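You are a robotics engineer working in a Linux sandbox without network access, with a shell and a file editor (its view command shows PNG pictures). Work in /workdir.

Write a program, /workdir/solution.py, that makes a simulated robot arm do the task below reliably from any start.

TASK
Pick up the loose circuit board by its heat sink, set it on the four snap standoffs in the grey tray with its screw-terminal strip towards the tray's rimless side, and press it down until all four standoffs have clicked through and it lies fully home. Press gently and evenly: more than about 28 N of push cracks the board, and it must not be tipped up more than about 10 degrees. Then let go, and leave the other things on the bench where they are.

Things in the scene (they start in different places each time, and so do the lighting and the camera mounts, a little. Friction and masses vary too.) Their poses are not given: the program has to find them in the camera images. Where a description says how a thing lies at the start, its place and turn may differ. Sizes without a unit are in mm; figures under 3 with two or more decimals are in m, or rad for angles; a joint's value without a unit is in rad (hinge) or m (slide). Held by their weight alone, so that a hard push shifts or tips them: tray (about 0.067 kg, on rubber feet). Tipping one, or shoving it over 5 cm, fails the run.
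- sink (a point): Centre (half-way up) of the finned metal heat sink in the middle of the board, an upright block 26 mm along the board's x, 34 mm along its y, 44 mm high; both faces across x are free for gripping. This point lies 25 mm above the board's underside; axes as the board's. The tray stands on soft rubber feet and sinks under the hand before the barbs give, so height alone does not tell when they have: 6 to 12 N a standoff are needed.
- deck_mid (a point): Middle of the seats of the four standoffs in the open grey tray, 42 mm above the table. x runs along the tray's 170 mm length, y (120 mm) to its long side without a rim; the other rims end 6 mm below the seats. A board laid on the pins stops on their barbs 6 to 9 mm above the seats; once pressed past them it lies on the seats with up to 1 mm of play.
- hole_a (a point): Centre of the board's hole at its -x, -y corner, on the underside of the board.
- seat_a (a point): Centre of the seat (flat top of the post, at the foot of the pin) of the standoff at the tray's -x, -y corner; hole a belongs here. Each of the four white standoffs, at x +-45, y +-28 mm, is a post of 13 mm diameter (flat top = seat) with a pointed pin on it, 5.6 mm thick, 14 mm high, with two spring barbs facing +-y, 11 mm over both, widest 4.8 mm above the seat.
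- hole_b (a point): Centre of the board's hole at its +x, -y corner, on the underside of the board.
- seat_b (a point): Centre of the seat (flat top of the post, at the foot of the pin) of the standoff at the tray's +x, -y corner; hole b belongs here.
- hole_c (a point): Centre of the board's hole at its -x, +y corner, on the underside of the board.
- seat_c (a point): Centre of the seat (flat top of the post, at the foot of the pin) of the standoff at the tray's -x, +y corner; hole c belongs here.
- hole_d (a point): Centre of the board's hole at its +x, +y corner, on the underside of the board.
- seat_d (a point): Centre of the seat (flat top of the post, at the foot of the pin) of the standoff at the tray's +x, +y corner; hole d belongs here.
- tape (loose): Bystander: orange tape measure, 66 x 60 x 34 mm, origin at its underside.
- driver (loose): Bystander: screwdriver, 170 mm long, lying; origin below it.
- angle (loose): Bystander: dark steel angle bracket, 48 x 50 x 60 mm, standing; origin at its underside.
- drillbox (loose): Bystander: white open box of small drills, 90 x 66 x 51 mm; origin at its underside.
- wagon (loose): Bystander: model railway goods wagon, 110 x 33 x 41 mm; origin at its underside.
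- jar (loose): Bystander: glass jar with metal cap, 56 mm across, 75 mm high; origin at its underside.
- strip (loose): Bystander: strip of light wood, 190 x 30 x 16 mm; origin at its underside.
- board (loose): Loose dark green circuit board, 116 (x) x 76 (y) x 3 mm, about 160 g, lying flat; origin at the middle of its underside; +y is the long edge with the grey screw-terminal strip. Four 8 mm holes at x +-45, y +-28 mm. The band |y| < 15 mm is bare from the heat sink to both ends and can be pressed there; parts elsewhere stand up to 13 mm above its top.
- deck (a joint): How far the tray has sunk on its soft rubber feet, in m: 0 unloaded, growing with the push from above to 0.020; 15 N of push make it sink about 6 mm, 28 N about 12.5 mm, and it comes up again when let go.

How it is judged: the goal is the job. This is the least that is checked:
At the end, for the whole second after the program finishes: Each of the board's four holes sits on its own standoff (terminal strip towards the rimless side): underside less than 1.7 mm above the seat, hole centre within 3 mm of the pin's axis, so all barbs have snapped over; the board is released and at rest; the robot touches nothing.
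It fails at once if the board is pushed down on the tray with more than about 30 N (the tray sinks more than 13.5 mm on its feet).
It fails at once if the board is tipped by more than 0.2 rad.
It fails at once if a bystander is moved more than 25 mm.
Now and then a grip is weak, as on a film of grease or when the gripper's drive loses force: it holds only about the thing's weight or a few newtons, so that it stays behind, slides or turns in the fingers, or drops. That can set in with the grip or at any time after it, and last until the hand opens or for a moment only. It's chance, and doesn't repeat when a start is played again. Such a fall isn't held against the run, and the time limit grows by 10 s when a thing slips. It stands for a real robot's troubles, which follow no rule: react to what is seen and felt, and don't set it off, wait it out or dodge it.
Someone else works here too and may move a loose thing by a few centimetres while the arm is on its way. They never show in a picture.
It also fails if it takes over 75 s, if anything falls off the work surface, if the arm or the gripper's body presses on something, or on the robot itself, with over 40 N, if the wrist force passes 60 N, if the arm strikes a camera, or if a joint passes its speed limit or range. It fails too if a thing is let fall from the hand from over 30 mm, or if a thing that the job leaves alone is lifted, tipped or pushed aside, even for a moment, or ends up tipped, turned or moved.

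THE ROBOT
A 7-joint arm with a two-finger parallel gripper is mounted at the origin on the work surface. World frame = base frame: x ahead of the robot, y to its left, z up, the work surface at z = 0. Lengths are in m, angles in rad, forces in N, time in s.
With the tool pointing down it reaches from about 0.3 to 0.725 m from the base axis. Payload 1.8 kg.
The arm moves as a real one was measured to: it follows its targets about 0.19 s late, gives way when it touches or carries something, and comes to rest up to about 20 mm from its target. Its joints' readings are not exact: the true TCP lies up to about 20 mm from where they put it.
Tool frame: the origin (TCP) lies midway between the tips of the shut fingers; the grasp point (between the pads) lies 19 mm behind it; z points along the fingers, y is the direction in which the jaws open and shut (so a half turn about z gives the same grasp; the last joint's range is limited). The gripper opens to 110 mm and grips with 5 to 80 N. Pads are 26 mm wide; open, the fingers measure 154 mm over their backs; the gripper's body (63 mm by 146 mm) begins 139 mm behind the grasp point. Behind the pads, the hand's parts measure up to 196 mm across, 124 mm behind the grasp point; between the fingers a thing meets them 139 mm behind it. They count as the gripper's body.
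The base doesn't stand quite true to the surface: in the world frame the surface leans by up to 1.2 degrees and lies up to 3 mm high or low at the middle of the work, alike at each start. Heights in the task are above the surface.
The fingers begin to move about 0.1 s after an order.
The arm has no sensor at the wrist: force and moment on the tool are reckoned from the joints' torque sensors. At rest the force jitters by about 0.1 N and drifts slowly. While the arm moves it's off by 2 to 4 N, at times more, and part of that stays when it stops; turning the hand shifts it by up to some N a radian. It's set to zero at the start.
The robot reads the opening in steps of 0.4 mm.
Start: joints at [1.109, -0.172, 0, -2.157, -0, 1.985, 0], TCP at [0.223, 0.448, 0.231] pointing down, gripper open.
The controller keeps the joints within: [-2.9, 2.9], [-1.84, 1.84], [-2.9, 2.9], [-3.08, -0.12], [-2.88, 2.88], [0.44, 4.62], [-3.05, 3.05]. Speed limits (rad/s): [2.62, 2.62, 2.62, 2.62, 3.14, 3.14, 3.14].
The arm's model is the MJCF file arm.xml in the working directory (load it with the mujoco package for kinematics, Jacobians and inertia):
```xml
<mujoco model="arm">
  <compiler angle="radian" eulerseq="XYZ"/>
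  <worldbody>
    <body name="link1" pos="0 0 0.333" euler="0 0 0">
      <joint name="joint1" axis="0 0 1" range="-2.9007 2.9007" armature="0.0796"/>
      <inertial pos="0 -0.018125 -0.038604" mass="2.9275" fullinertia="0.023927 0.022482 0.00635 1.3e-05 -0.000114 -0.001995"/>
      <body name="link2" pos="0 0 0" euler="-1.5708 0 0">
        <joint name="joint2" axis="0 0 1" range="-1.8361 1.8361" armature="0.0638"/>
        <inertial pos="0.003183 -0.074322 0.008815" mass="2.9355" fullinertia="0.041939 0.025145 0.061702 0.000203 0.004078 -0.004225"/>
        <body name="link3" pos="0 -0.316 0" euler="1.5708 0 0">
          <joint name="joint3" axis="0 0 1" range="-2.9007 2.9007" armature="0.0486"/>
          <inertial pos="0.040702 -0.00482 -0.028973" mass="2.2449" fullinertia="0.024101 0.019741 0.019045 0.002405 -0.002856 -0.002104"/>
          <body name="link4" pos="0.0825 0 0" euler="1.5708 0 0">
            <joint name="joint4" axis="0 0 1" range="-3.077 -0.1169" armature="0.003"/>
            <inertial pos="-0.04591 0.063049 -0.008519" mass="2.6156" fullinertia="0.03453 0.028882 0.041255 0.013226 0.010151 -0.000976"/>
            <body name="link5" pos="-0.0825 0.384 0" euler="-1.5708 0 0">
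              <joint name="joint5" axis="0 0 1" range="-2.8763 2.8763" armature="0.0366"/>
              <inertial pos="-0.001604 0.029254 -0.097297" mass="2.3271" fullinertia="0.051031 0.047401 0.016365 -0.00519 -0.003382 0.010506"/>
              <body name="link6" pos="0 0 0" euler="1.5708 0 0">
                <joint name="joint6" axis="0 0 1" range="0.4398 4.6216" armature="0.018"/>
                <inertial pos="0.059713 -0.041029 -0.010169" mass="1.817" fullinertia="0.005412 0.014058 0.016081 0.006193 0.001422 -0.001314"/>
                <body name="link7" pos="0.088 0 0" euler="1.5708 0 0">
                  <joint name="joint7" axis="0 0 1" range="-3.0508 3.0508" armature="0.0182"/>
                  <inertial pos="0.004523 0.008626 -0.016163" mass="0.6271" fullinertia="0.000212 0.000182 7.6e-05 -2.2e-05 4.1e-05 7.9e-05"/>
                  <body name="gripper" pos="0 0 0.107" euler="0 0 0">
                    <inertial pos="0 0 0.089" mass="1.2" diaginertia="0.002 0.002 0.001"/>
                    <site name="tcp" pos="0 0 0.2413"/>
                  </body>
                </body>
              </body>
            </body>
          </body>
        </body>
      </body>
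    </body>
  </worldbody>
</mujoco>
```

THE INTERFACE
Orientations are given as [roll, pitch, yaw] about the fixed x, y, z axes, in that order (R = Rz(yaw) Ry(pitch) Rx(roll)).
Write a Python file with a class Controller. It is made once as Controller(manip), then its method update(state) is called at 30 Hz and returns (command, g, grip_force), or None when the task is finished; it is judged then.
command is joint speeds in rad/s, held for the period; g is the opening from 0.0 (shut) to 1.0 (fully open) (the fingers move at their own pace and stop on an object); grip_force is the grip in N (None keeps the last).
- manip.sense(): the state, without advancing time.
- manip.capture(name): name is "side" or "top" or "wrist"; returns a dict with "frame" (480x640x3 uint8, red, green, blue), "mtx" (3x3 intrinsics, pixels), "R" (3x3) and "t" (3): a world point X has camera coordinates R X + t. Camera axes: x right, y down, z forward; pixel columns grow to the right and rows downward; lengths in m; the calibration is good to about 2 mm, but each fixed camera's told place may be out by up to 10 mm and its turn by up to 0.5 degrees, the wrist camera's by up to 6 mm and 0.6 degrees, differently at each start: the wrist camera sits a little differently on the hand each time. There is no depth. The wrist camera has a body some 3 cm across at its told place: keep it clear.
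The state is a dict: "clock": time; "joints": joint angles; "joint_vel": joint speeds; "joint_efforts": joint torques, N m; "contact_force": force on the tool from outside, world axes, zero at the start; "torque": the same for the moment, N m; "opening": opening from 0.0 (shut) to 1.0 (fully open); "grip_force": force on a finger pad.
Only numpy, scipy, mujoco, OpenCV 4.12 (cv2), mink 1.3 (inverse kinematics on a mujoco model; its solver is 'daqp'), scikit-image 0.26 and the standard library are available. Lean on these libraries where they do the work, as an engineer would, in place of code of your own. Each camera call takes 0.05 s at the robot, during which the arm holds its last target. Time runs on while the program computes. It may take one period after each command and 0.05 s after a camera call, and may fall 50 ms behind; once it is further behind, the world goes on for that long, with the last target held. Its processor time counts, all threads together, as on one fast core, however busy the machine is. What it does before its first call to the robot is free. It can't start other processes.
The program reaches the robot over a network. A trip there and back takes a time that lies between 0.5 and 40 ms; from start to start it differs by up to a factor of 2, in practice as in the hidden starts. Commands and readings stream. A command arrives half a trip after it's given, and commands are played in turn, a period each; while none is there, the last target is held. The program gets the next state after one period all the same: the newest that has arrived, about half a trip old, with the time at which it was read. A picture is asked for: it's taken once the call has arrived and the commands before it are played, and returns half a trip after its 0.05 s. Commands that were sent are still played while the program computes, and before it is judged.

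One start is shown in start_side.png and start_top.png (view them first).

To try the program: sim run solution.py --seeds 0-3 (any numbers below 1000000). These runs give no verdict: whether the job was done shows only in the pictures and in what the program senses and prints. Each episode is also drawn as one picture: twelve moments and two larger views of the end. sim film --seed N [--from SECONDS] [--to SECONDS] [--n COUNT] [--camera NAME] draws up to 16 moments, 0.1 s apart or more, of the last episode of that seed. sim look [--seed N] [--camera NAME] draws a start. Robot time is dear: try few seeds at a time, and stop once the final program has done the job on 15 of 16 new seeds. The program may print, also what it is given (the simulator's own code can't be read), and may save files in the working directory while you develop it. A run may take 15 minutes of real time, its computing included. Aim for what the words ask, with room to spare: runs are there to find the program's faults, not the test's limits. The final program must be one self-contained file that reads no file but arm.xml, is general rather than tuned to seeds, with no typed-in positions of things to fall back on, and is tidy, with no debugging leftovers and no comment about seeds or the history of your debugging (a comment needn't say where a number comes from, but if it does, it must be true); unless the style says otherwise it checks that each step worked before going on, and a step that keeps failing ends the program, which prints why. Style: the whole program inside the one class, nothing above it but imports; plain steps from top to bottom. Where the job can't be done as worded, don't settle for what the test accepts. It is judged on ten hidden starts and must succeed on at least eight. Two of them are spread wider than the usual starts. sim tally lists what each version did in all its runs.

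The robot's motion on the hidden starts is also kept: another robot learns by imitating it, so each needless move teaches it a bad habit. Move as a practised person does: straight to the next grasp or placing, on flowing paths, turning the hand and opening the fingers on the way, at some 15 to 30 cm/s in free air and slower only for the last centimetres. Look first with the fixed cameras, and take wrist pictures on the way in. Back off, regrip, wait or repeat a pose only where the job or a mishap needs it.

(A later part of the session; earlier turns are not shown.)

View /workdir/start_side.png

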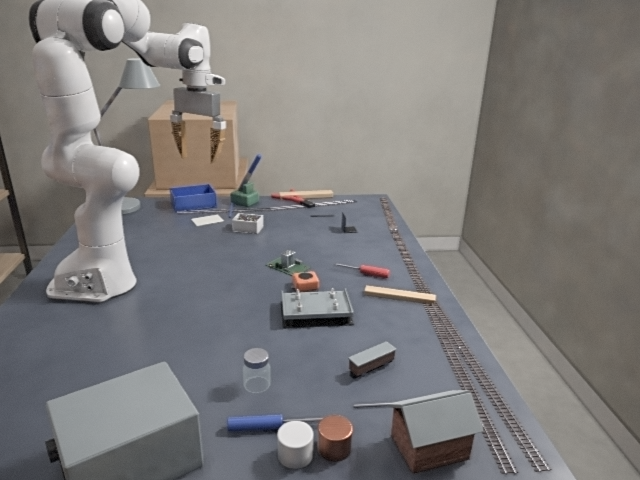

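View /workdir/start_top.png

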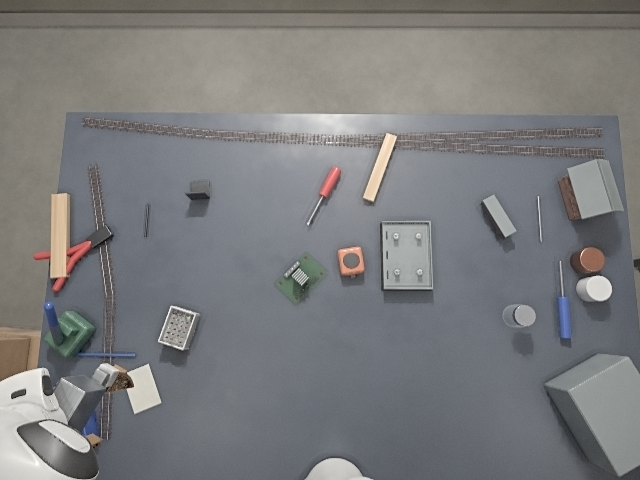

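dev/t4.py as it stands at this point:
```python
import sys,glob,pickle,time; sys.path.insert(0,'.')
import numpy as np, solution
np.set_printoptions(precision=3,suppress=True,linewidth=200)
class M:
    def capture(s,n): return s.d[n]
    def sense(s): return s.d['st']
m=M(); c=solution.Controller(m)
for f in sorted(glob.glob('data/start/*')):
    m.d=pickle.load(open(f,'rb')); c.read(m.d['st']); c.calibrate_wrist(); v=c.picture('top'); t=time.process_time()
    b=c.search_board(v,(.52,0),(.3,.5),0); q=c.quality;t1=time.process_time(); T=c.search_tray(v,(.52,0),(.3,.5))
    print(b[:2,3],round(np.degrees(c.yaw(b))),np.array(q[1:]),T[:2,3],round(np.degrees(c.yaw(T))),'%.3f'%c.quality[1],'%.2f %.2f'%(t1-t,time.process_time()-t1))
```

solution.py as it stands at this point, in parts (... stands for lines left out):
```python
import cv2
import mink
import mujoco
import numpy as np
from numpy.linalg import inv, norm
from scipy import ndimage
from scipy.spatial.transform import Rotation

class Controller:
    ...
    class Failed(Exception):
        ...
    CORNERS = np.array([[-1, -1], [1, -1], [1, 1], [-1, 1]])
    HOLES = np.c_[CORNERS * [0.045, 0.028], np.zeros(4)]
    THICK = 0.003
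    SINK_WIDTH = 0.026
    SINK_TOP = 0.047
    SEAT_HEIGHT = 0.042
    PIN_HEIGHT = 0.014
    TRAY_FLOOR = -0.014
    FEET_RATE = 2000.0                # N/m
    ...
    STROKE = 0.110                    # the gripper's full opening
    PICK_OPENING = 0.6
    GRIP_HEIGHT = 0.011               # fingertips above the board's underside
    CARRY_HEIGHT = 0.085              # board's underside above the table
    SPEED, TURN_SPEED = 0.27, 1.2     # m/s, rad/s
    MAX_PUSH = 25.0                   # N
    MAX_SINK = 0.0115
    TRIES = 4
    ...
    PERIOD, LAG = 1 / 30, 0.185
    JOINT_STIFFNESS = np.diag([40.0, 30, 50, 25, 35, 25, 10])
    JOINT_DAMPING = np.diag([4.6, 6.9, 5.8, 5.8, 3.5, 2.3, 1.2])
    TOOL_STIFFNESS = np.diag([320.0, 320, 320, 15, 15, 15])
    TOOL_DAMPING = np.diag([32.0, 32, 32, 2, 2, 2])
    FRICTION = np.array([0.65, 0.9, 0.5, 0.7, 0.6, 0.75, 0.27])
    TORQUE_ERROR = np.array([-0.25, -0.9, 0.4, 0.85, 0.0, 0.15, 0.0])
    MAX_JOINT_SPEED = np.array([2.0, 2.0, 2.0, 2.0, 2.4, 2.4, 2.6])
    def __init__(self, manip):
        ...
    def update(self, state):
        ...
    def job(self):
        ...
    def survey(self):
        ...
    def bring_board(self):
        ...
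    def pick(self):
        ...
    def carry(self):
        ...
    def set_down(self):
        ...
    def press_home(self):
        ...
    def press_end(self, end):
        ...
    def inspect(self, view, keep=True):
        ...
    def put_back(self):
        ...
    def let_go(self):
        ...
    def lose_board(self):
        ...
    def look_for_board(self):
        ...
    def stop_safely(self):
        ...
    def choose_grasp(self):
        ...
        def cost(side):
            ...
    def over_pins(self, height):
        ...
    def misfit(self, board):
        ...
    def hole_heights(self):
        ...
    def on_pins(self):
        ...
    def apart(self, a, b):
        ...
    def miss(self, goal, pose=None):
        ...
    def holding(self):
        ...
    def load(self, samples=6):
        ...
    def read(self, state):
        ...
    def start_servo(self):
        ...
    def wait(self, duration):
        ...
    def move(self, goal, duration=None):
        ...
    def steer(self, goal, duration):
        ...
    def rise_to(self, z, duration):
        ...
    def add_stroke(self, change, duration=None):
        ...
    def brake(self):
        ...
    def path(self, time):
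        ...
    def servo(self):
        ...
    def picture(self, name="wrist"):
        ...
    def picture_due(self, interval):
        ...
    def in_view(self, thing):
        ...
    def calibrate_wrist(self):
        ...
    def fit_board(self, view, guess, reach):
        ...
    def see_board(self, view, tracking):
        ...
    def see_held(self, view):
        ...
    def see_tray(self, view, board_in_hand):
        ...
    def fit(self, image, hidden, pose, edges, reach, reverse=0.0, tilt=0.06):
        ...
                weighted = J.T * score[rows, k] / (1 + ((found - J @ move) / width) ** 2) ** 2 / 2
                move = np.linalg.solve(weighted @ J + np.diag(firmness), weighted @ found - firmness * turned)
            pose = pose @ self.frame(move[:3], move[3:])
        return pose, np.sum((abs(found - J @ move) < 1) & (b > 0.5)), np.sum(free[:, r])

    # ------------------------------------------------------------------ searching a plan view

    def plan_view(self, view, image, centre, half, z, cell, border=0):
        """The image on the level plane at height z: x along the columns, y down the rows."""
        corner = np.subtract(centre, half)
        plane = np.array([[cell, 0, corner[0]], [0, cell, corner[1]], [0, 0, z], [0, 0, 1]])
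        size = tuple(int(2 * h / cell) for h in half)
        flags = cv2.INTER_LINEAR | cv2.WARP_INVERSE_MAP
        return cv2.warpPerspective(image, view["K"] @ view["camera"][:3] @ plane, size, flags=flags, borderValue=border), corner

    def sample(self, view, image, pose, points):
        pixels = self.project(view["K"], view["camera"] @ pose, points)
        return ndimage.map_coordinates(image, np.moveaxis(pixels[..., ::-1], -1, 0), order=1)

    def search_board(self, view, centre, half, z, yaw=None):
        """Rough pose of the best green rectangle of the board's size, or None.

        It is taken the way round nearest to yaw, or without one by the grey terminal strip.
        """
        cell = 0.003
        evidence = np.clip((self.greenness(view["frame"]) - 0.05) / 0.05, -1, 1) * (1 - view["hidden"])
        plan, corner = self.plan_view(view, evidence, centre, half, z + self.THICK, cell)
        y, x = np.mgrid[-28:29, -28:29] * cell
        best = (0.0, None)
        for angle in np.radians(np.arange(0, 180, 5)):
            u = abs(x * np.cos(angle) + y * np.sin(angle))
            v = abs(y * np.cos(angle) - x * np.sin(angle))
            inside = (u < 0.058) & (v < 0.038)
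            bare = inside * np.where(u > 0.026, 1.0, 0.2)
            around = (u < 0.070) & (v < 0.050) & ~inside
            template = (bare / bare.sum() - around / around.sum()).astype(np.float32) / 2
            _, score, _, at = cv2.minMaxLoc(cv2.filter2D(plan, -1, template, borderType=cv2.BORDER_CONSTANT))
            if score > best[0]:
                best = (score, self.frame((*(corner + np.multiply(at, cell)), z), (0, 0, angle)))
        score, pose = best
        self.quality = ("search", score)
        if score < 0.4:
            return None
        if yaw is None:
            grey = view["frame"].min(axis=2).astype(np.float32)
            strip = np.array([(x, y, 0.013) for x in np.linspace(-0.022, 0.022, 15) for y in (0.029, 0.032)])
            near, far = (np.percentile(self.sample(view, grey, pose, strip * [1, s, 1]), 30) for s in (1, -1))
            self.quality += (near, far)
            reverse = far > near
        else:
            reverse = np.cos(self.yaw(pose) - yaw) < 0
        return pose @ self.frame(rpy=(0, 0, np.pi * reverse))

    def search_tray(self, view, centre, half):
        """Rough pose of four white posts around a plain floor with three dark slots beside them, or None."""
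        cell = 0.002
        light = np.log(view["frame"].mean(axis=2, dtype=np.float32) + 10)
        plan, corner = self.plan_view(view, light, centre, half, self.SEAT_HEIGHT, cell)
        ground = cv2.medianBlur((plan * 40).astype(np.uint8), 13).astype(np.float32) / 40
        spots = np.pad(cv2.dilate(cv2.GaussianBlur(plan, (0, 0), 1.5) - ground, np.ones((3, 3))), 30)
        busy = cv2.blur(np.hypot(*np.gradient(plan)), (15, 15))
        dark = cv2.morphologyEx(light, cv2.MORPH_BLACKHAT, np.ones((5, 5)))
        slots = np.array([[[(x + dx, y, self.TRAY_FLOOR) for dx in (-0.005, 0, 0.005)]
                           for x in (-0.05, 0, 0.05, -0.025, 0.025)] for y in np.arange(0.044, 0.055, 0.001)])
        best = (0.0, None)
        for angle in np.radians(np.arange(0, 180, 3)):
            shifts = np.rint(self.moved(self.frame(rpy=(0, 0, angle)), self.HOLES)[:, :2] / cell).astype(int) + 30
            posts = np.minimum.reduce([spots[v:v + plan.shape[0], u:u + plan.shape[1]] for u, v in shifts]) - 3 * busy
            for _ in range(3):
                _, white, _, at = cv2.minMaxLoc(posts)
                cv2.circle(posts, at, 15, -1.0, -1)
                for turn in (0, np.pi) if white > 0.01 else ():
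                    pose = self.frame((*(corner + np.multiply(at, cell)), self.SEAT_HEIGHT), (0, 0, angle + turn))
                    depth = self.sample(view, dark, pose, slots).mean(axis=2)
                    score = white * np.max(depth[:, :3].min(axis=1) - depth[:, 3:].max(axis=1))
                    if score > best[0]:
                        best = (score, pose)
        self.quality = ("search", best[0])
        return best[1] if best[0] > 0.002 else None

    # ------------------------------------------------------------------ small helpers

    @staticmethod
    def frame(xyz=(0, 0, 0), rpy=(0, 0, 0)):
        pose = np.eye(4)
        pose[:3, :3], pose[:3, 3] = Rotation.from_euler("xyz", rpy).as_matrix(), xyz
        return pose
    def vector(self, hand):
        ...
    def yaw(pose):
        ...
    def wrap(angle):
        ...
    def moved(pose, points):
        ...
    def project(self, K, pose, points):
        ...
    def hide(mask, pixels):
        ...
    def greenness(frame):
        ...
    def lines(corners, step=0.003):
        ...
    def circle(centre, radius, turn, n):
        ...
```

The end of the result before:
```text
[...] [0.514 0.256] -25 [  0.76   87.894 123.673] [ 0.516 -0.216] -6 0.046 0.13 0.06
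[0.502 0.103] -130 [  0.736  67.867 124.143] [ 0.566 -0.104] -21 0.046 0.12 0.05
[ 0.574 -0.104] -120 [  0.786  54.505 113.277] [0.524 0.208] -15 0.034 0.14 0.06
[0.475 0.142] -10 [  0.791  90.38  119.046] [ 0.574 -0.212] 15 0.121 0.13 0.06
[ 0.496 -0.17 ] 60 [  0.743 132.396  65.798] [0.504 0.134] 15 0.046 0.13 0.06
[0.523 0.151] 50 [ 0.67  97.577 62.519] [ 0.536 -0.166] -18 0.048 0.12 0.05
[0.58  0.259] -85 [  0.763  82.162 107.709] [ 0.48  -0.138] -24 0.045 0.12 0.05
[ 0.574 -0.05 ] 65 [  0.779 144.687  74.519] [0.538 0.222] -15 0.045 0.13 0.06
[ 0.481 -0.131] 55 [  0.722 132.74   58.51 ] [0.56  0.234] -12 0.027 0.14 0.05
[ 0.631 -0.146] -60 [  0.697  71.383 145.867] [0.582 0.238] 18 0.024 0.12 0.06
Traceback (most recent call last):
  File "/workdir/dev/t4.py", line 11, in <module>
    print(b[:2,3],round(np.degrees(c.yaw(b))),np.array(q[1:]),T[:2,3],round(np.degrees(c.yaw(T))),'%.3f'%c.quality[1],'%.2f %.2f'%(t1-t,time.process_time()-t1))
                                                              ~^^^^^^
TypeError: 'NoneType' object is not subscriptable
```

```bash
cd /workdir; python - <<'E'
s=open('solution.py').read()
a=s.index("        plan, corner = self.plan_view(view, light, centre, half, self.SEAT_HEIGHT, cell)"); b=s.index("    # ------------------------------------------------------------------ small helpers")
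s=s[:a]+'''        seats, corner = self.plan_view(view, light, centre, half, self.SEAT_HEIGHT, cell)
        floor, _ = self.plan_view(view, light, centre, half, self.SEAT_HEIGHT + self.TRAY_FLOOR, cell)
        ground = cv2.medianBlur((seats * 40).astype(np.uint8), 13).astype(np.float32) / 40
        white = np.maximum(cv2.GaussianBlur(seats, (0, 0), 1.2) - ground, 0)
        dark = cv2.blur(cv2.morphologyEx(floor, cv2.MORPH_BLACKHAT, np.ones((5, 5))), (3, 3))
        busy = cv2.blur(np.hypot(*np.gradient(floor)), (11, 11))
        white, dark, busy = (np.pad(m, 40) for m in (cv2.dilate(white, np.ones((3, 3))), cv2.dilate(dark, np.ones((3, 3))), busy))
        rows, columns = seats.shape

        def shifted(image, points, turn):
            shifts = np.rint(np.asarray(points)[:, :2] @ turn[:2, :2].T / cell).astype(int) + 40
            return [image[v:v + rows, u:u + columns] for u, v in shifts]

        best = (0.0, None)
        for angle in np.radians(np.arange(0, 360, 4)):
            turn = self.frame(rpy=(0, 0, angle))
            posts = reduce(np.minimum, shifted(white, self.HOLES, turn))
            slots = reduce(np.minimum, shifted(dark, [(x, 0.0494) for x in (-0.05, 0, 0.05)], turn))
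            rough = reduce(np.maximum, shifted(busy, [(-0.04, 0), (0, 0), (0.04, 0), (0, 0.024), (0, -0.024)], turn))
            _, score, _, at = cv2.minMaxLoc(posts * slots / (rough + 0.01) ** 2)
            if score > best[0]:
                best = (score, self.frame((*(corner + np.multiply(at, cell)), self.SEAT_HEIGHT), (0, 0, angle)))
        self.quality = ("search", best[0])
        return best[1] if best[0] > 1 else None

'''+s[b:]
s=s.replace("import cv2\n","from functools import reduce\n\nimport cv2\n",1)
open('solution.py','w').write(s)
E
cat >> dev/t4.py <<'E'
    import cv2; v['frame']=v['frame'].copy(); cv2.circle(v['frame'],tuple(c.project(v['K'],v['camera'],T[:3,3]).astype(int)),32,(110,110,110),-1); c.search_tray(v,(.52,0),(.3,.5)); print('      runner-up %.2f'%c.quality[1])
E
OMP_NUM_THREADS=1 python dev/t4.py | paste - -
```

```text
[ 0.508 -0.095] -25 [  0.794  58.775 127.366] [0.486 0.112] -12 168.340 0.14 0.07	      runner-up 46.02
[0.514 0.256] -25 [  0.76   87.894 123.673] [ 0.52  -0.216] -8 187.269 0.12 0.06	      runner-up 26.78
[0.502 0.103] -130 [  0.736  67.867 124.143] [ 0.564 -0.102] -20 230.234 0.12 0.06	      runner-up 54.27
[ 0.574 -0.104] -120 [  0.786  54.505 113.277] [0.524 0.208] -12 147.298 0.13 0.06	      runner-up 40.03
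[0.475 0.142] -10 [  0.791  90.38  119.046] [ 0.574 -0.21 ] 16 324.326 0.13 0.07	      runner-up 27.84
[ 0.496 -0.17 ] 60 [  0.743 132.396  65.798] [0.502 0.132] 16 79.623 0.13 0.07	      runner-up 51.94
[0.523 0.151] 50 [ 0.67  97.577 62.519] [ 0.53  -0.166] -20 127.598 0.13 0.07	      runner-up 54.85
[0.58  0.259] -85 [  0.763  82.162 107.709] [ 0.484 -0.14 ] -24 181.141 0.13 0.07	      runner-up 50.04
[ 0.574 -0.05 ] 65 [  0.779 144.687  74.519] [0.538 0.226] -16 74.615 0.12 0.07	      runner-up 34.58
[ 0.481 -0.131] 55 [  0.722 132.74   58.51 ] [0.556 0.234] -12 94.548 0.12 0.06	      runner-up 30.21
[ 0.631 -0.146] -60 [  0.697  71.383 145.867] [0.58  0.242] 20 82.998 0.12 0.06	      runner-up 106.31
[0.439 0.199] -60 [  0.758  78.708 146.768] [ 0.664 -0.098] -24 27.321 0.13 0.06	      runner-up 35.78
[0.454 0.214] 30 [  0.736 123.78   65.68 ] [ 0.596 -0.198] -4 85.799 0.13 0.07	      runner-up 43.20
[ 0.532 -0.131] 140 [  0.738 133.661  54.813] [0.57  0.116] -8 162.029 0.13 0.06	      runner-up 65.03
[ 0.571 -0.116] -90 [  0.713  69.356 132.122] [0.51  0.088] -24 138.087 0.13 0.07	      runner-up 25.84
[ 0.535 -0.26 ] -5 [  0.549 112.383 135.495] [0.438 0.258] -20 160.425 0.13 0.06	      runner-up 22.74
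[0.595 0.16 ] -30 [  0.787  53.805 115.91 ] [ 0.444 -0.294] -20 82.140 0.13 0.06	      runner-up 87.60
[ 0.589 -0.302] 100 [  0.733 127.919  77.078] [0.47 0.17] 4 214.059 0.13 0.06	      runner-up 22.94
[ 0.463 -0.065] 5 [  0.738 139.848  68.884] [0.506 0.254] 20 61.313 0.13 0.06	      runner-up 76.30
[0.523 0.187] 85 [  0.748 124.619  89.459] [ 0.504 -0.122] 4 99.384 0.13 0.06	      runner-up 28.05
```

```bash
cd /workdir; cat > dev/t5.py <<'E'
import sys,glob,pickle,time,cv2; sys.path.insert(0,'.')
import numpy as np, solution
class M:
    def capture(s,n): return s.d[n]
    def sense(s): return s.d['st']
m=M(); c=solution.Controller(m); I=[]
mm=cv2.minMaxLoc
for f in sorted(glob.glob('data/start/*')):
    m.d=pickle.load(open(f,'rb')); c.read(m.d['st']); v=c.picture('top'); S=[]
    cv2.minMaxLoc=lambda a:(S.append(a.copy()),mm(a))[1]
    T=c.search_tray(v,(.52,0),(.3,.5)); cv2.minMaxLoc=mm
    A=np.array(S); flip=A[(A.max((1,2)).argmax()+len(A)//2)%len(A)].max(); A=A.max(0); _,s,_,at=mm(A); cv2.circle(A,at,20,0,-1); _,s2,_,at2=mm(A); print('%.1f %.1f flip %.1f'%(s,s2,flip),np.round(np.array(at2)*.002+[.22,-.5],2))
    u,w=c.project(v['K'],v['camera'],T[:3,3]).astype(int); I.append(cv2.resize(v['frame'][w-45:w+45,u-45:u+45,::-1],None,fx=4,fy=4,interpolation=cv2.INTER_CUBIC))
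cv2.imwrite('/tmp/a.png',np.vstack([np.hstack(I[i:i+5]) for i in range(0,20,5)]))
E
python dev/t5.py
```

View /tmp/a.png

```text
168.3 22.2 flip 38.5 [ 0.75 -0.21]
187.3 29.7 flip 33.3 [ 0.52 -0.1 ]
230.2 31.1 flip 36.7 [ 0.44 -0.04]
147.3 40.0 flip 18.8 [ 0.74 -0.21]
324.3 23.4 flip 64.8 [ 0.69 -0.08]
79.6 21.1 flip 14.1 [ 0.7  -0.01]
127.6 39.5 flip 39.5 [ 0.55 -0.05]
181.1 19.8 flip 49.9 [ 0.35 -0.09]
74.6 42.3 flip 42.6 [0.51 0.11]
94.5 16.1 flip 25.0 [0.42 0.25]
83.0 22.3 flip 51.3 [0.64 0.14]
27.3 19.5 flip 4.9 [ 0.65 -0.45]
85.8 31.0 flip 30.9 [ 0.6  -0.09]
162.0 32.8 flip 52.0 [ 0.77 -0.12]
138.1 13.4 flip 14.0 [0.54 0.19]
160.4 31.6 flip 72.5 [0.39 0.15]
82.1 32.0 flip 33.0 [ 0.49 -0.18]
214.1 16.2 flip 46.7 [0.6  0.17]
61.3 37.4 flip 22.2 [0.38 0.2 ]
99.4 45.3 flip 45.3 [ 0.47 -0.01]
```

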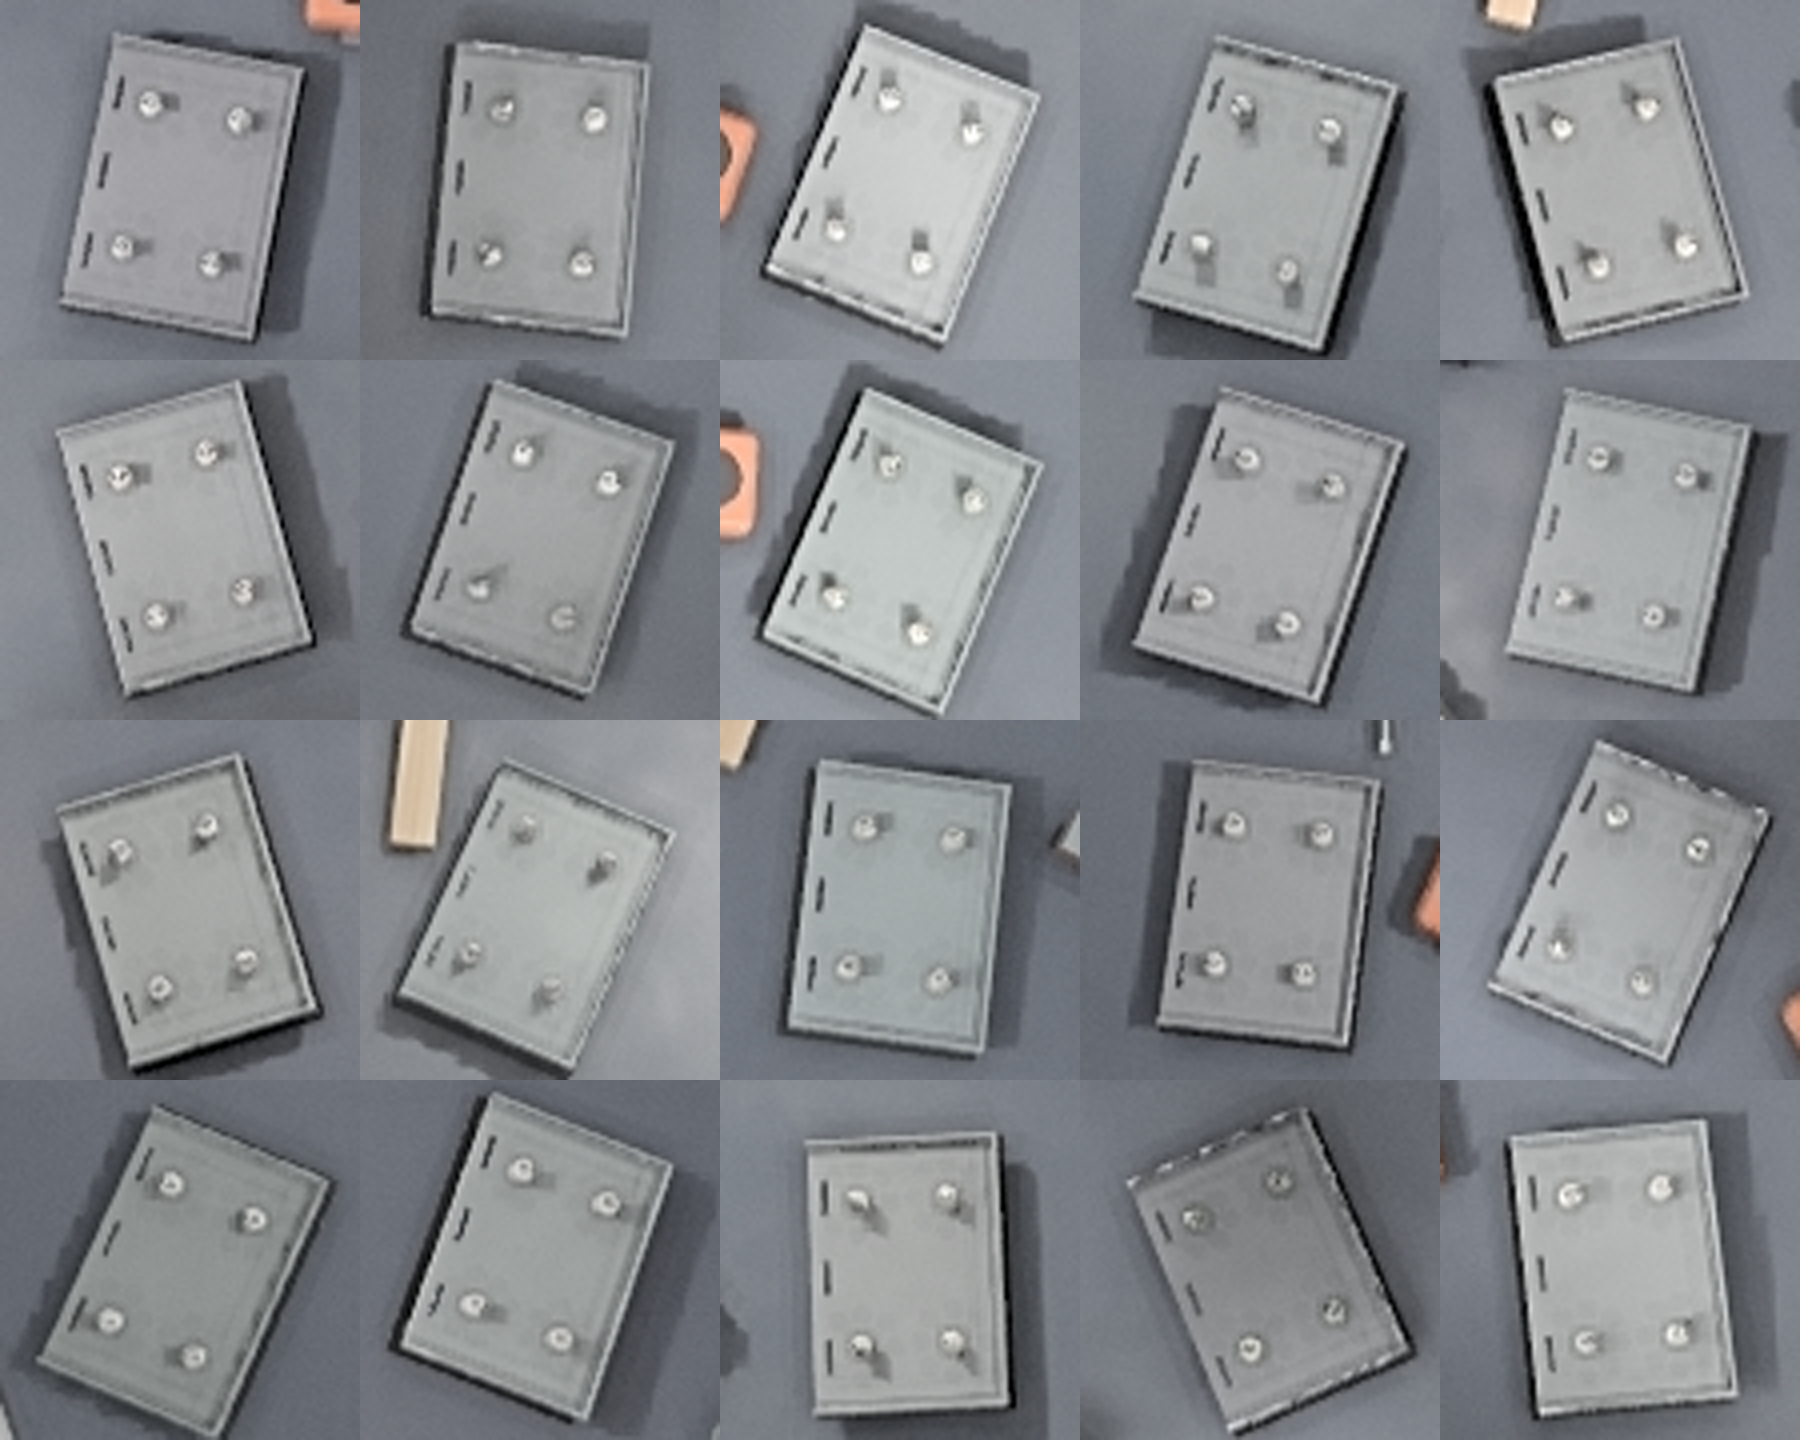

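```bash
cd /workdir; python - <<'E'
s=open('solution.py').read()
a=s.index("    def search_board("); b=s.index("    # ------------------------------------------------------------------ small helpers")
s=s[:a]+'''    def match(self, view, evidence, centre, half, z, size, template):
        """Best place and turn of a template(|x|, |y|) in a plan view of the level plane at height z."""
        cell = 0.003
        corner = np.subtract(centre, half)
        plane = np.array([[cell, 0, corner[0]], [0, cell, corner[1]], [0, 0, z], [0, 0, 1]])
        plan = cv2.warpPerspective(evidence, view["K"] @ view["camera"][:3] @ plane,
                                   [int(2 * h / cell) for h in half], flags=cv2.INTER_LINEAR | cv2.WARP_INVERSE_MAP)
        n = int(size / cell)
        y, x = np.mgrid[-n:n + 1, -n:n + 1] * cell
        best = (-np.inf, None)
        for angle in np.radians(np.arange(0, 180, 4)):
            c, s = np.cos(angle), np.sin(angle)
            kernel = template(abs(x * c + y * s), abs(y * c - x * s)).astype(np.float32)
            _, score, _, at = cv2.minMaxLoc(cv2.filter2D(plan, -1, kernel, borderType=cv2.BORDER_CONSTANT))
            if score > best[0]:
                best = (score, self.frame((*(corner + np.multiply(at, cell)), z), (0, 0, angle)))
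        return best

    def search_board(self, view, centre, half, z, yaw=None):
        """Rough pose of a green rectangle of the board's size, or None.

        It is taken the way round nearest to yaw, or without one by the grey terminal strip.
        """
        def template(x, y):
            inside = (x < 0.058) & (y < 0.038)
            bare = inside * np.where(x > 0.026, 1.0, 0.2)
            around = (x < 0.070) & (y < 0.050) & ~inside
            return bare / bare.sum() - around / around.sum()

        green = np.clip((self.greenness(view["frame"]) - 0.05) / 0.05, -1, 1) * (1 - view["hidden"])
        score, pose = self.match(view, green / 2, centre, half, z, 0.085, template)
        self.quality = ("search", score)
        if score < 0.35:
            return None
        if yaw is None:
            grey = view["frame"].min(axis=2).astype(np.float32)
            strip = np.array([(x, y, 0.016) for x in np.linspace(-0.022, 0.022, 15) for y in (0.028, 0.031)])
            near, far = (np.percentile(self.sample(view, grey, pose, strip * [1, s, 1]), 30) for s in (1, -1))
            self.quality += (near, far)
            reverse = far > near
        else:
            reverse = np.cos(self.yaw(pose) - yaw) < 0
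        return pose @ self.frame(rpy=(0, 0, np.pi * reverse))

    def search_tray(self, view, centre, half):
        """Rough pose of an outline round a plain floor with four posts, or None. Slots mark the rimless side."""
        def template(x, y):
            outline = abs(np.maximum(x - 0.084, y - 0.059)) < 0.003
            to_post = np.hypot(x - 0.045, y - 0.028)
            posts = to_post < 0.008
            floor = (x < 0.07) & (y < 0.04) & (to_post > 0.018)
            return (outline / outline.sum() + posts / posts.sum()) / 2 - floor / floor.sum()

        light = np.log(view["frame"].mean(axis=2, dtype=np.float32) + 10)
        detail = cv2.morphologyEx(light, cv2.MORPH_GRADIENT, np.ones((3, 3)))
        score, pose = self.match(view, np.clip(detail / 0.2, 0, 1), centre, half, self.SEAT_HEIGHT - 0.004, 0.108, template)
        self.quality = ("search", score)
        if score < 0.45:
            return None
        pose[2, 3] = self.SEAT_HEIGHT
        dark = cv2.morphologyEx(light, cv2.MORPH_BLACKHAT, np.ones((5, 5)))
        rows = np.array([[[(x + dx, y, self.TRAY_FLOOR) for x in xs for dx in (-0.005, 0, 0.005)]
                          for y in np.arange(0.044, 0.055, 0.001)] for xs in ((-0.05, 0, 0, 0.05), (-0.025, 0.025) * 2)])
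        near, far = (np.subtract(*self.sample(view, dark, pose, rows * [1, s, 1]).mean(axis=2)).max() for s in (1, -1))
        self.quality += (near, far)
        return pose @ self.frame(rpy=(0, 0, np.pi * (far > near)))

'''+s[b:]
a=s.index("    def plan_view("); b=s.index("    def sample(")
s=s[:a]+s[b:]
s=s.replace("from functools import reduce\n\n","")
open('solution.py','w').write(s)
E
cat > dev/t5.py <<'E'
import sys,glob,pickle,time,cv2; sys.path.insert(0,'.')
import numpy as np, solution
np.set_printoptions(precision=2,suppress=True,linewidth=200)
class M:
    def capture(s,n): return s.d[n]
    def sense(s): return s.d['st']
m=M(); c=solution.Controller(m); I=[]
mm=cv2.minMaxLoc
V=[]
for f in sorted(glob.glob('data/start/*')):
    m.d=pickle.load(open(f,'rb')); c.read(m.d['st']); V.append(c.picture('top'))
if len(sys.argv)>1: V=[pickle.load(open(f,'rb'))[1][0] for f in glob.glob('data/run_*')]
for v in V:
  for fn,a in ((c.search_board,(0,)),(c.search_tray,())):
    S=[]; cv2.minMaxLoc=lambda a:(S.append(a.copy()),mm(a))[1]; t=time.process_time()
    T=fn(v,(.52,0),(.3,.5),*a); cv2.minMaxLoc=mm;t=time.process_time()-t
    A=np.array(S).max(0); _,s,_,at=mm(A); cv2.circle(A,at,20,0,-1); _,s2,_,at2=mm(A); print(T[:2,3],'%4.0f'%np.degrees(c.yaw(T)),np.array(c.quality[1:]),'2nd %.2f t %.2f'%(s2,t),end=' | ')
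  print()
E
OMP_NUM_THREADS=1 python dev/t5.py
```

```text
[ 0.51 -0.09]  -24 [ 0.8  57.99 98.01] 2nd 0.34 t 0.16 | [0.49 0.11]  -12 [0.83 0.01 0.64] 2nd 0.36 t 0.19 | 
[0.51 0.26]  -28 [  0.76  81.28 150.02] 2nd 0.34 t 0.15 | [ 0.52 -0.21]   -4 [0.82 0.03 0.42] 2nd 0.35 t 0.19 | 
[0.5 0.1] -128 [  0.73  66.25 117.64] 2nd 0.33 t 0.16 | [ 0.57 -0.1 ]  -20 [0.83 0.01 0.52] 2nd 0.32 t 0.18 | 
[ 0.57 -0.1 ] -120 [  0.78  51.48 108.69] 2nd 0.33 t 0.17 | [0.52 0.21]  -16 [0.8  0.01 0.49] 2nd 0.35 t 0.19 | 
[0.48 0.14]   -8 [  0.8   85.04 118.06] 2nd 0.33 t 0.16 | [ 0.57 -0.21]   16 [0.85 0.61 0.03] 2nd 0.35 t 0.19 | 
[ 0.5  -0.17]   64 [ 0.75 88.67 69.09] 2nd 0.33 t 0.16 | [0.51 0.13]   12 [0.81 0.44 0.01] 2nd 0.29 t 0.18 | 
[0.52 0.15]   48 [ 0.67 76.92 61.55] 2nd 0.32 t 0.15 | [ 0.54 -0.16]  -20 [0.82 0.02 0.43] 2nd 0.30 t 0.17 | 
[0.58 0.26]  -84 [  0.76  79.48 102.63] 2nd 0.35 t 0.15 | [ 0.48 -0.14]  -24 [0.87 0.01 0.57] 2nd 0.34 t 0.18 | 
[ 0.58 -0.05] -112 [ 0.79 60.7  88.52] 2nd 0.33 t 0.16 | [0.54 0.23]  -16 [0.83 0.   0.6 ] 2nd 0.38 t 0.19 | 
[ 0.48 -0.13]   56 [  0.72 115.11  58.55] 2nd 0.32 t 0.15 | [0.56 0.23]  -12 [0.85 0.01 0.34] 2nd 0.34 t 0.19 | 
[ 0.63 -0.15]  -60 [  0.7   67.9  130.08] 2nd 0.34 t 0.16 | [0.57 0.24]   20 [0.84 0.44 0.01] 2nd 0.38 t 0.18 | 
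[0.44 0.2 ]  -60 [  0.76  79.95 142.82] 2nd 0.33 t 0.17 | [ 0.66 -0.09]  -24 [0.84 0.   0.33] 2nd 0.36 t 0.19 | 
[0.45 0.22]   32 [  0.73 147.11  63.15] 2nd 0.34 t 0.16 | [ 0.6 -0.2]   -8 [0.82 0.01 0.66] 2nd 0.35 t 0.19 | 
[ 0.53 -0.13]  140 [  0.73 150.34  46.79] 2nd 0.34 t 0.16 | [0.57 0.11]   -8 [0.84 0.04 0.64] 2nd 0.36 t 0.18 | 
[ 0.57 -0.12]  -92 [  0.71  66.85 128.35] 2nd 0.32 t 0.15 | [0.51 0.08]  -24 [0.81 0.01 0.43] 2nd 0.34 t 0.19 | 
[ 0.54 -0.26]   -4 [  0.55 109.35 116.58] 2nd 0.25 t 0.16 | [0.44 0.26]  -24 [0.8  0.02 0.43] 2nd 0.34 t 0.18 | 
[0.59 0.16]  -28 [ 0.79 51.66 97.48] 2nd 0.35 t 0.16 | [ 0.45 -0.29]  -20 [0.8  0.06 0.6 ] 2nd 0.32 t 0.19 | 
[ 0.59 -0.3 ]   96 [  0.73 112.58  73.41] 2nd 0.34 t 0.15 | [0.46 0.17]    4 [0.8  0.66 0.07] 2nd 0.30 t 0.18 | 
[ 0.46 -0.07]    4 [  0.74 111.09  67.27] 2nd 0.32 t 0.15 | [0.51 0.25]   24 [0.77 0.4  0.04] 2nd 0.31 t 0.18 | 
[0.52 0.19]   84 [ 0.75 93.03 88.4 ] 2nd 0.33 t 0.16 | [ 0.5  -0.12]    4 [0.83 0.59 0.01] 2nd 0.32 t 0.19 |
```

```bash
cd /workdir; cat > dev/t6.py <<'E'
import sys,glob,pickle,time,cv2; sys.path.insert(0,'.')
import numpy as np, solution
class M:
    def capture(s,n): return s.d[n]
    def sense(s): return s.d['st']
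m=M(); c=solution.Controller(m); I=[]
def rect(fr,K,T,z,r=.0004):
    A=np.array([[r,0,-.07],[0,-r,.05],[0,0,z],[0,0,1]]); im=cv2.warpPerspective(fr[...,::-1],K@T[:3]@A,(350,250),flags=cv2.INTER_CUBIC|cv2.WARP_INVERSE_MAP)
    for s in(1,-1): cv2.rectangle(im,(int(.045/r),int((.05-s*.026)/r)),(int(.095/r),int((.05-s*.036)/r)),(0,0,255))
    return im
for f in sorted(glob.glob('data/start/*')):
    m.d=pickle.load(open(f,'rb')); c.read(m.d['st']); v=c.picture('top'); T=c.search_board(v,(.52,0),(.3,.5),0,0.); I.append(rect(v['frame'],v['K'],v['camera']@T,.013))
TR,BR=pickle.load(open('/tmp/tr.pkl','rb'))
for k,i,j in (('161',7,7),('187',7,13)):
  p=pickle.load(open(f'data/exp1_{k}.pkl','rb'))[1][i]
  for z in (.012,.014,.016): I.append(rect(p['frame'],p['mtx'],BR[j][3],z))
I+=[I[0]*0]*4
cv2.imwrite('/tmp/a.png',np.vstack([np.hstack(I[i:i+5]) for i in range(0,30,5)]))
E
python dev/t6.py
```

View /tmp/a.png

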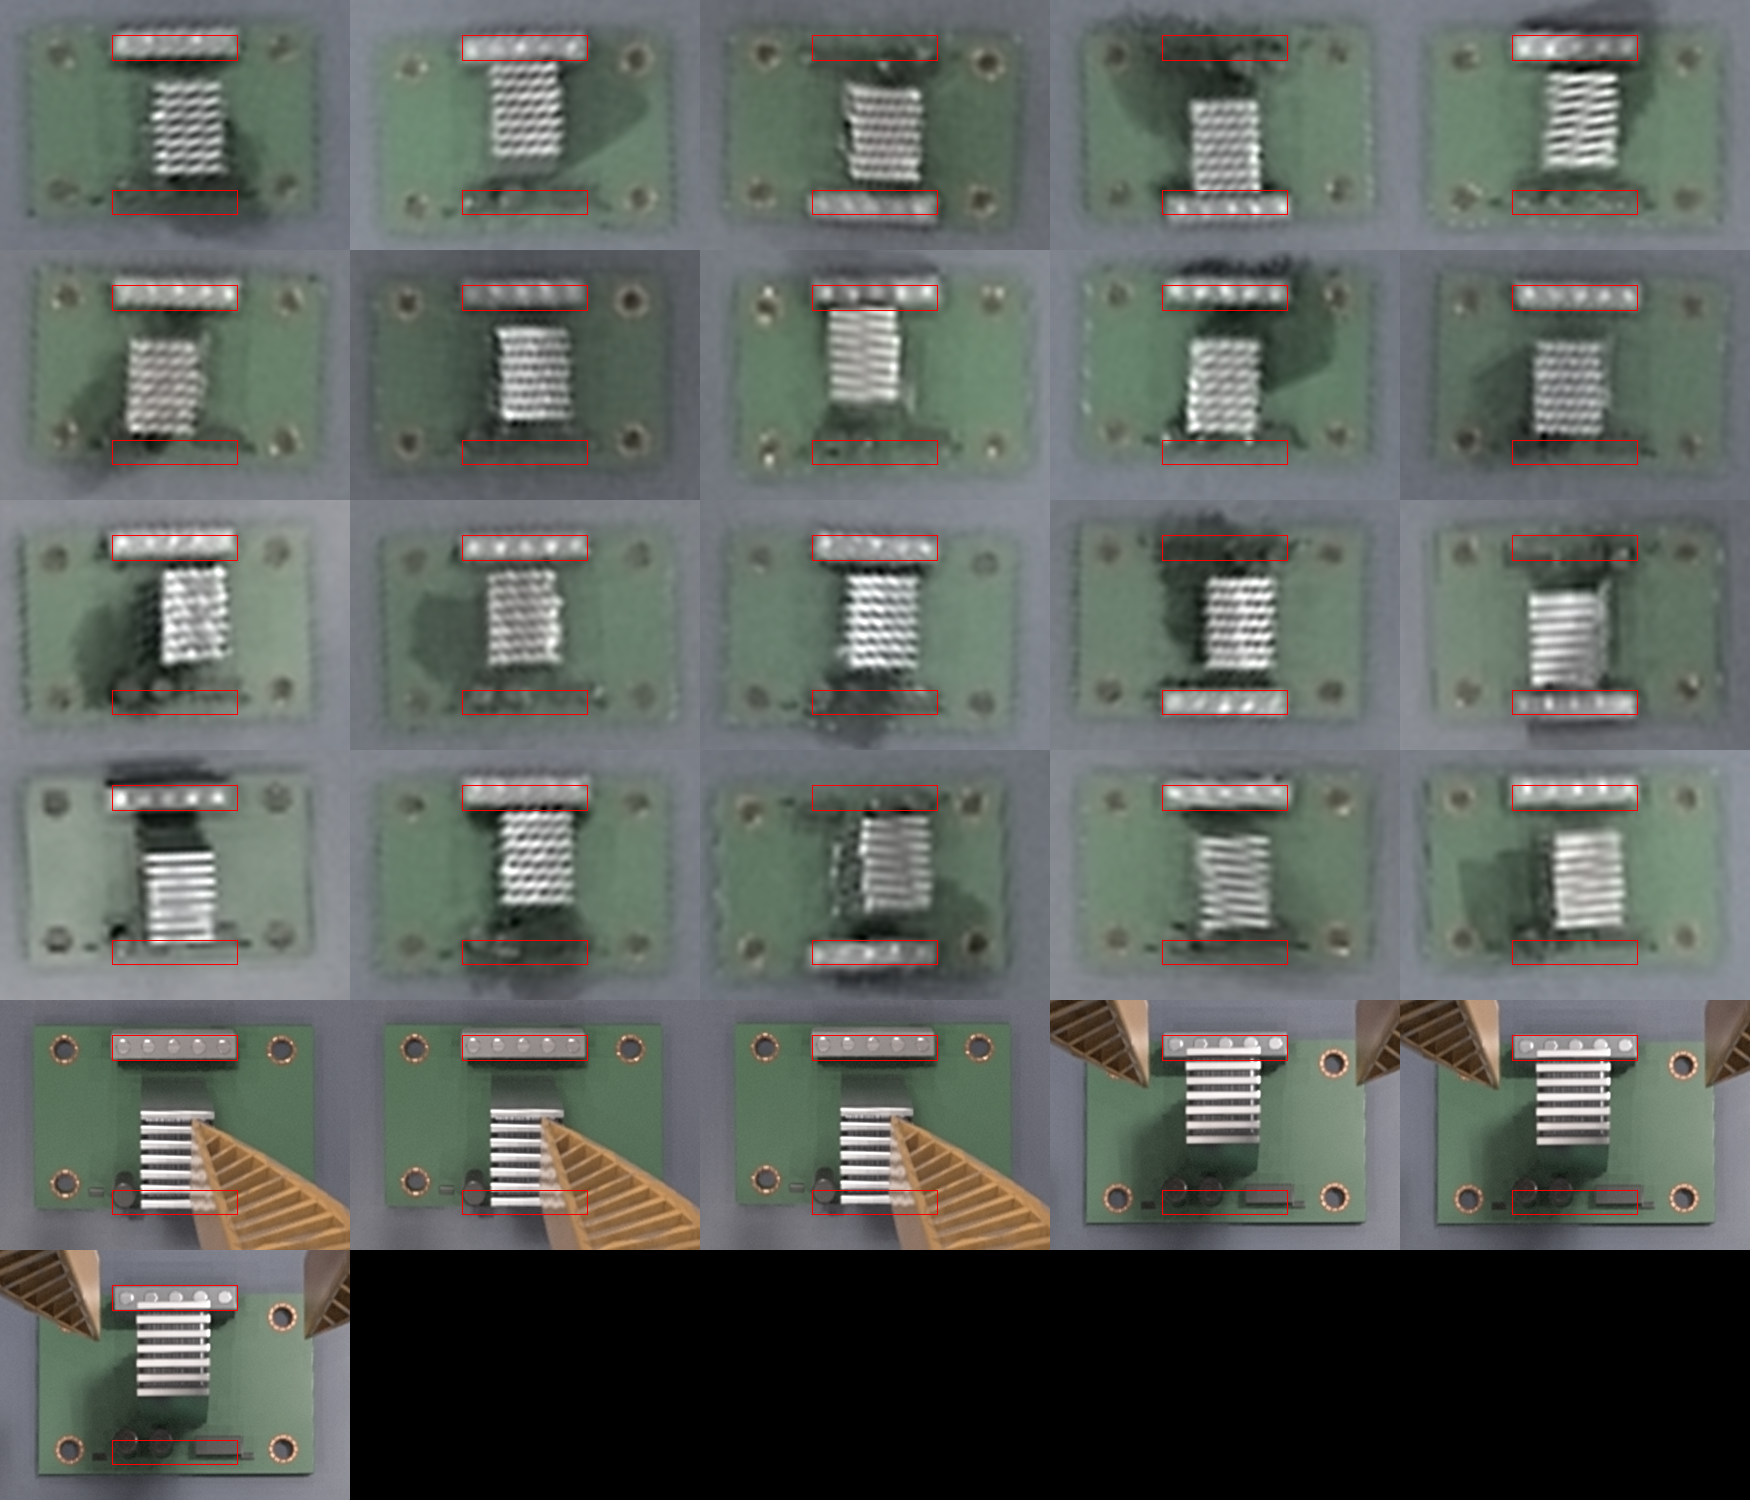

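```bash
cd /workdir; python - <<'E'
s=open('solution.py').read()
s=s.replace("""np.array([(x, y, 0.016) for x in np.linspace(-0.022, 0.022, 15) for y in (0.028, 0.031)])""","""np.array([[(x, y, 0.015) for x in np.linspace(-0.022, 0.022, 19)] for y in (0.029, 0.031, 0.033)])""")
s=s.replace("strip * [1, s, 1]), 30) for","strip * [1, s, 1]), 35, axis=1).max() for")
s=s.replace("- 0.05) / 0.05, -1, 1)","- 0.03) / 0.04, -1, 1)").replace("if score < 0.35","if score < 0.42")
open('solution.py','w').write(s)
E
OMP_NUM_THREADS=1 python dev/t5.py | cut -c1-62; sim run dev/log.py --seeds 0-1
```

```text
[ 0.51 -0.09]  -24 [  0.86  61.64 148.58] 2nd 0.34 t 0.15 | [0
[0.51 0.26]  -28 [  0.81  88.2  158.24] 2nd 0.34 t 0.14 | [ 0.
[0.5 0.1] -132 [  0.78  80.08 141.53] 2nd 0.34 t 0.14 | [ 0.57
[ 0.57 -0.1 ] -120 [  0.85  59.07 151.43] 2nd 0.33 t 0.14 | [0
[0.48 0.14]   -8 [  0.85 101.88 145.19] 2nd 0.32 t 0.13 | [ 0.
[ 0.5  -0.17]   64 [  0.79 160.25  91.84] 2nd 0.34 t 0.14 | [0
[0.52 0.15]   48 [  0.76 121.64  73.54] 2nd 0.34 t 0.16 | [ 0.
[0.58 0.26]  -84 [  0.79  85.69 143.02] 2nd 0.34 t 0.15 | [ 0.
[ 0.58 -0.05]   68 [  0.84 153.84 101.53] 2nd 0.32 t 0.16 | [0
[ 0.48 -0.13]   56 [  0.81 143.75  78.23] 2nd 0.33 t 0.16 | [0
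[ 0.63 -0.15]  -60 [  0.8   85.96 186.5 ] 2nd 0.35 t 0.17 | [0
[0.44 0.2 ]  -60 [  0.82  81.39 163.06] 2nd 0.34 t 0.16 | [ 0.
[0.45 0.22]   32 [  0.82 158.52  68.25] 2nd 0.36 t 0.16 | [ 0.
[ 0.53 -0.13]  140 [  0.82 161.57  62.8 ] 2nd 0.34 t 0.16 | [0
[ 0.57 -0.12]  -92 [  0.81  73.81 142.65] 2nd 0.33 t 0.16 | [0
[ 0.54 -0.26]   -4 [  0.75 127.2  144.01] 2nd 0.31 t 0.16 | [0
[0.59 0.16]  -28 [  0.82  59.38 157.52] 2nd 0.34 t 0.16 | [ 0.
[ 0.59 -0.3 ]   96 [  0.79 140.54  85.08] 2nd 0.34 t 0.15 | [0
[ 0.46 -0.07]    4 [  0.79 174.13  80.73] 2nd 0.32 t 0.15 | [0
[0.52 0.19]   84 [  0.8  176.44 111.09] 2nd 0.34 t 0.15 | [ 0.
seed 0: ran (20.26 s, 0.42 s of it while the program computed)
  peaks (forces smoothed over 0.04 s; joint_speed as a share of its limit): {'wrist_N': 26.06, 'joint_speed': 0.3}
  printed:
    8.39 True [7.  6.8 6.7 7. ] tray z 43.3 tip [-11.4   0.3  18.8] F 0.4
    9.04 True [7.  6.9 6.9 7. ] tray z 43.3 tip [-11.6  -0.4  13.6] F 0.0
    9.50 True [6.9 6.5 6.6 6.9] tray z 42.8 tip [-12.4  -0.3  10. ] F 2.1
    9.95 True [7.1 5.9 5.8 7. ] tray z 40.0 tip [-12.1  -0.4   8.8] F 9.2
    10.40 True [7.1 3.1 3.  7. ] tray z 37.6 tip [-12.1  -0.6   6.3] F 10.9
    10.85 True [ 7.5  0.1 -0.2  7.1] tray z 35.1 tip [-11.8  -0.8   2.2] F 18.5
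    11.30 True [ 7.7 -0.2 -0.6  7.3] tray z 32.0 tip [-11.6  -0.9   1.7] F 22.1
    13.08 True [ 7.1  0.1 -0.3  6.7] tray z 43.1 tip [0.3 0.5 7.9] F 3.0
    13.73 True [ 8.9  0.2 -0.2  8.5] tray z 43.4 tip [ 0.6  0.5 11.6] F -2.3
    14.18 True [ 7.5  0.1 -0.2  7.1] tray z 43.3 tip [-0.1  0.4  6.9] F 1.8
    14.63 True [ 7.5  0.  -0.4  7.1] tray z 40.9 tip [0.  0.1 2.7] F 6.7
    15.08 True [ 7.9 -0.2 -0.5  7.6] tray z 37.3 tip [ 0.3 -0.1  1.8] F 13.3
    15.53 True [ 7.8 -0.2 -0.6  7.4] tray z 34.0 tip [ 0.4 -0.1  1.1] F 19.9
    17.75 True [19.8  0.3 -0.2 19.3] tray z 43.5 tip [ 1.9  0.4 24.8] F -4.0
    18.91 True [ 8.5  0.5 -0.4  7.6] tray z 43.9 tip [  3.8   3.7 105.4] F -2.2
    Done: the board lies home on all four standoffs.
    log 187_-122
seed 1: ran (21.57 s, 0.47 s of it while the program computed)
  peaks (forces smoothed over 0.04 s; joint_speed as a share of its limit): {'wrist_N': 28.1, 'joint_speed': 0.33}
  printed:
    10.14 True [6.  6.9 7.2 6.3] tray z 49.5 tip [-12.7  -0.6  17.8] F -0.7
    10.79 True [6.1 6.6 6.9 6.4] tray z 49.4 tip [-12.1  -0.4  13.5] F -0.3
    11.24 True [6.1 5.8 6.4 6.7] tray z 48.9 tip [-11.8  -0.4  11.4] F 3.7
    11.69 True [6.5 5.  5.5 7.1] tray z 45.8 tip [-11.6  -0.4  10. ] F 9.1
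    12.18 True [ 6.  -0.5  0.1  6.6] tray z 44.4 tip [-11.7  -0.5   4. ] F 13.2
    12.63 True [ 6.4 -0.9 -0.4  6.9] tray z 40.3 tip [-11.5  -0.5   3.3] F 21.5
    14.35 True [ 5.5 -0.1  0.7  6.3] tray z 48.1 tip [ 8.7  0.3 10.7] F 5.1
    15.00 True [ 5.5 -0.1  0.5  6.2] tray z 48.8 tip [ 8.9  0.3 10.7] F 3.8
    15.45 True [ 5.5 -0.1  0.6  6.3] tray z 47.3 tip [ 8.6  0.3 10.3] F 6.3
    15.90 True [ 4.3 -0.2  0.6  5. ] tray z 44.0 tip [8.5 0.2 8. ] F 11.8
    16.35 True [-1.  -0.7  0.2 -0.1] tray z 43.7 tip [8.4 0.3 1.9] F 18.6
    16.83 True [-1.3 -0.8 -0.1 -0.6] tray z 38.2 tip [8.3 0.2 1.5] F 24.7
    19.02 True [-0.7 -0.3  0.5  0.2] tray z 49.3 tip [12.6  0.6 24.8] F 0.1
    20.17 True [-0.9 -0.5  0.1 -0.3] tray z 49.8 tip [ 13.    0.7 104.8] F -0.8
    Done: the board lies home on all four standoffs.
    log -65_253
seed 0 drawn, picture: /workdir/pics/film_25_0.png
seed 1 drawn, picture: /workdir/pics/film_25_1.png
2 run
```

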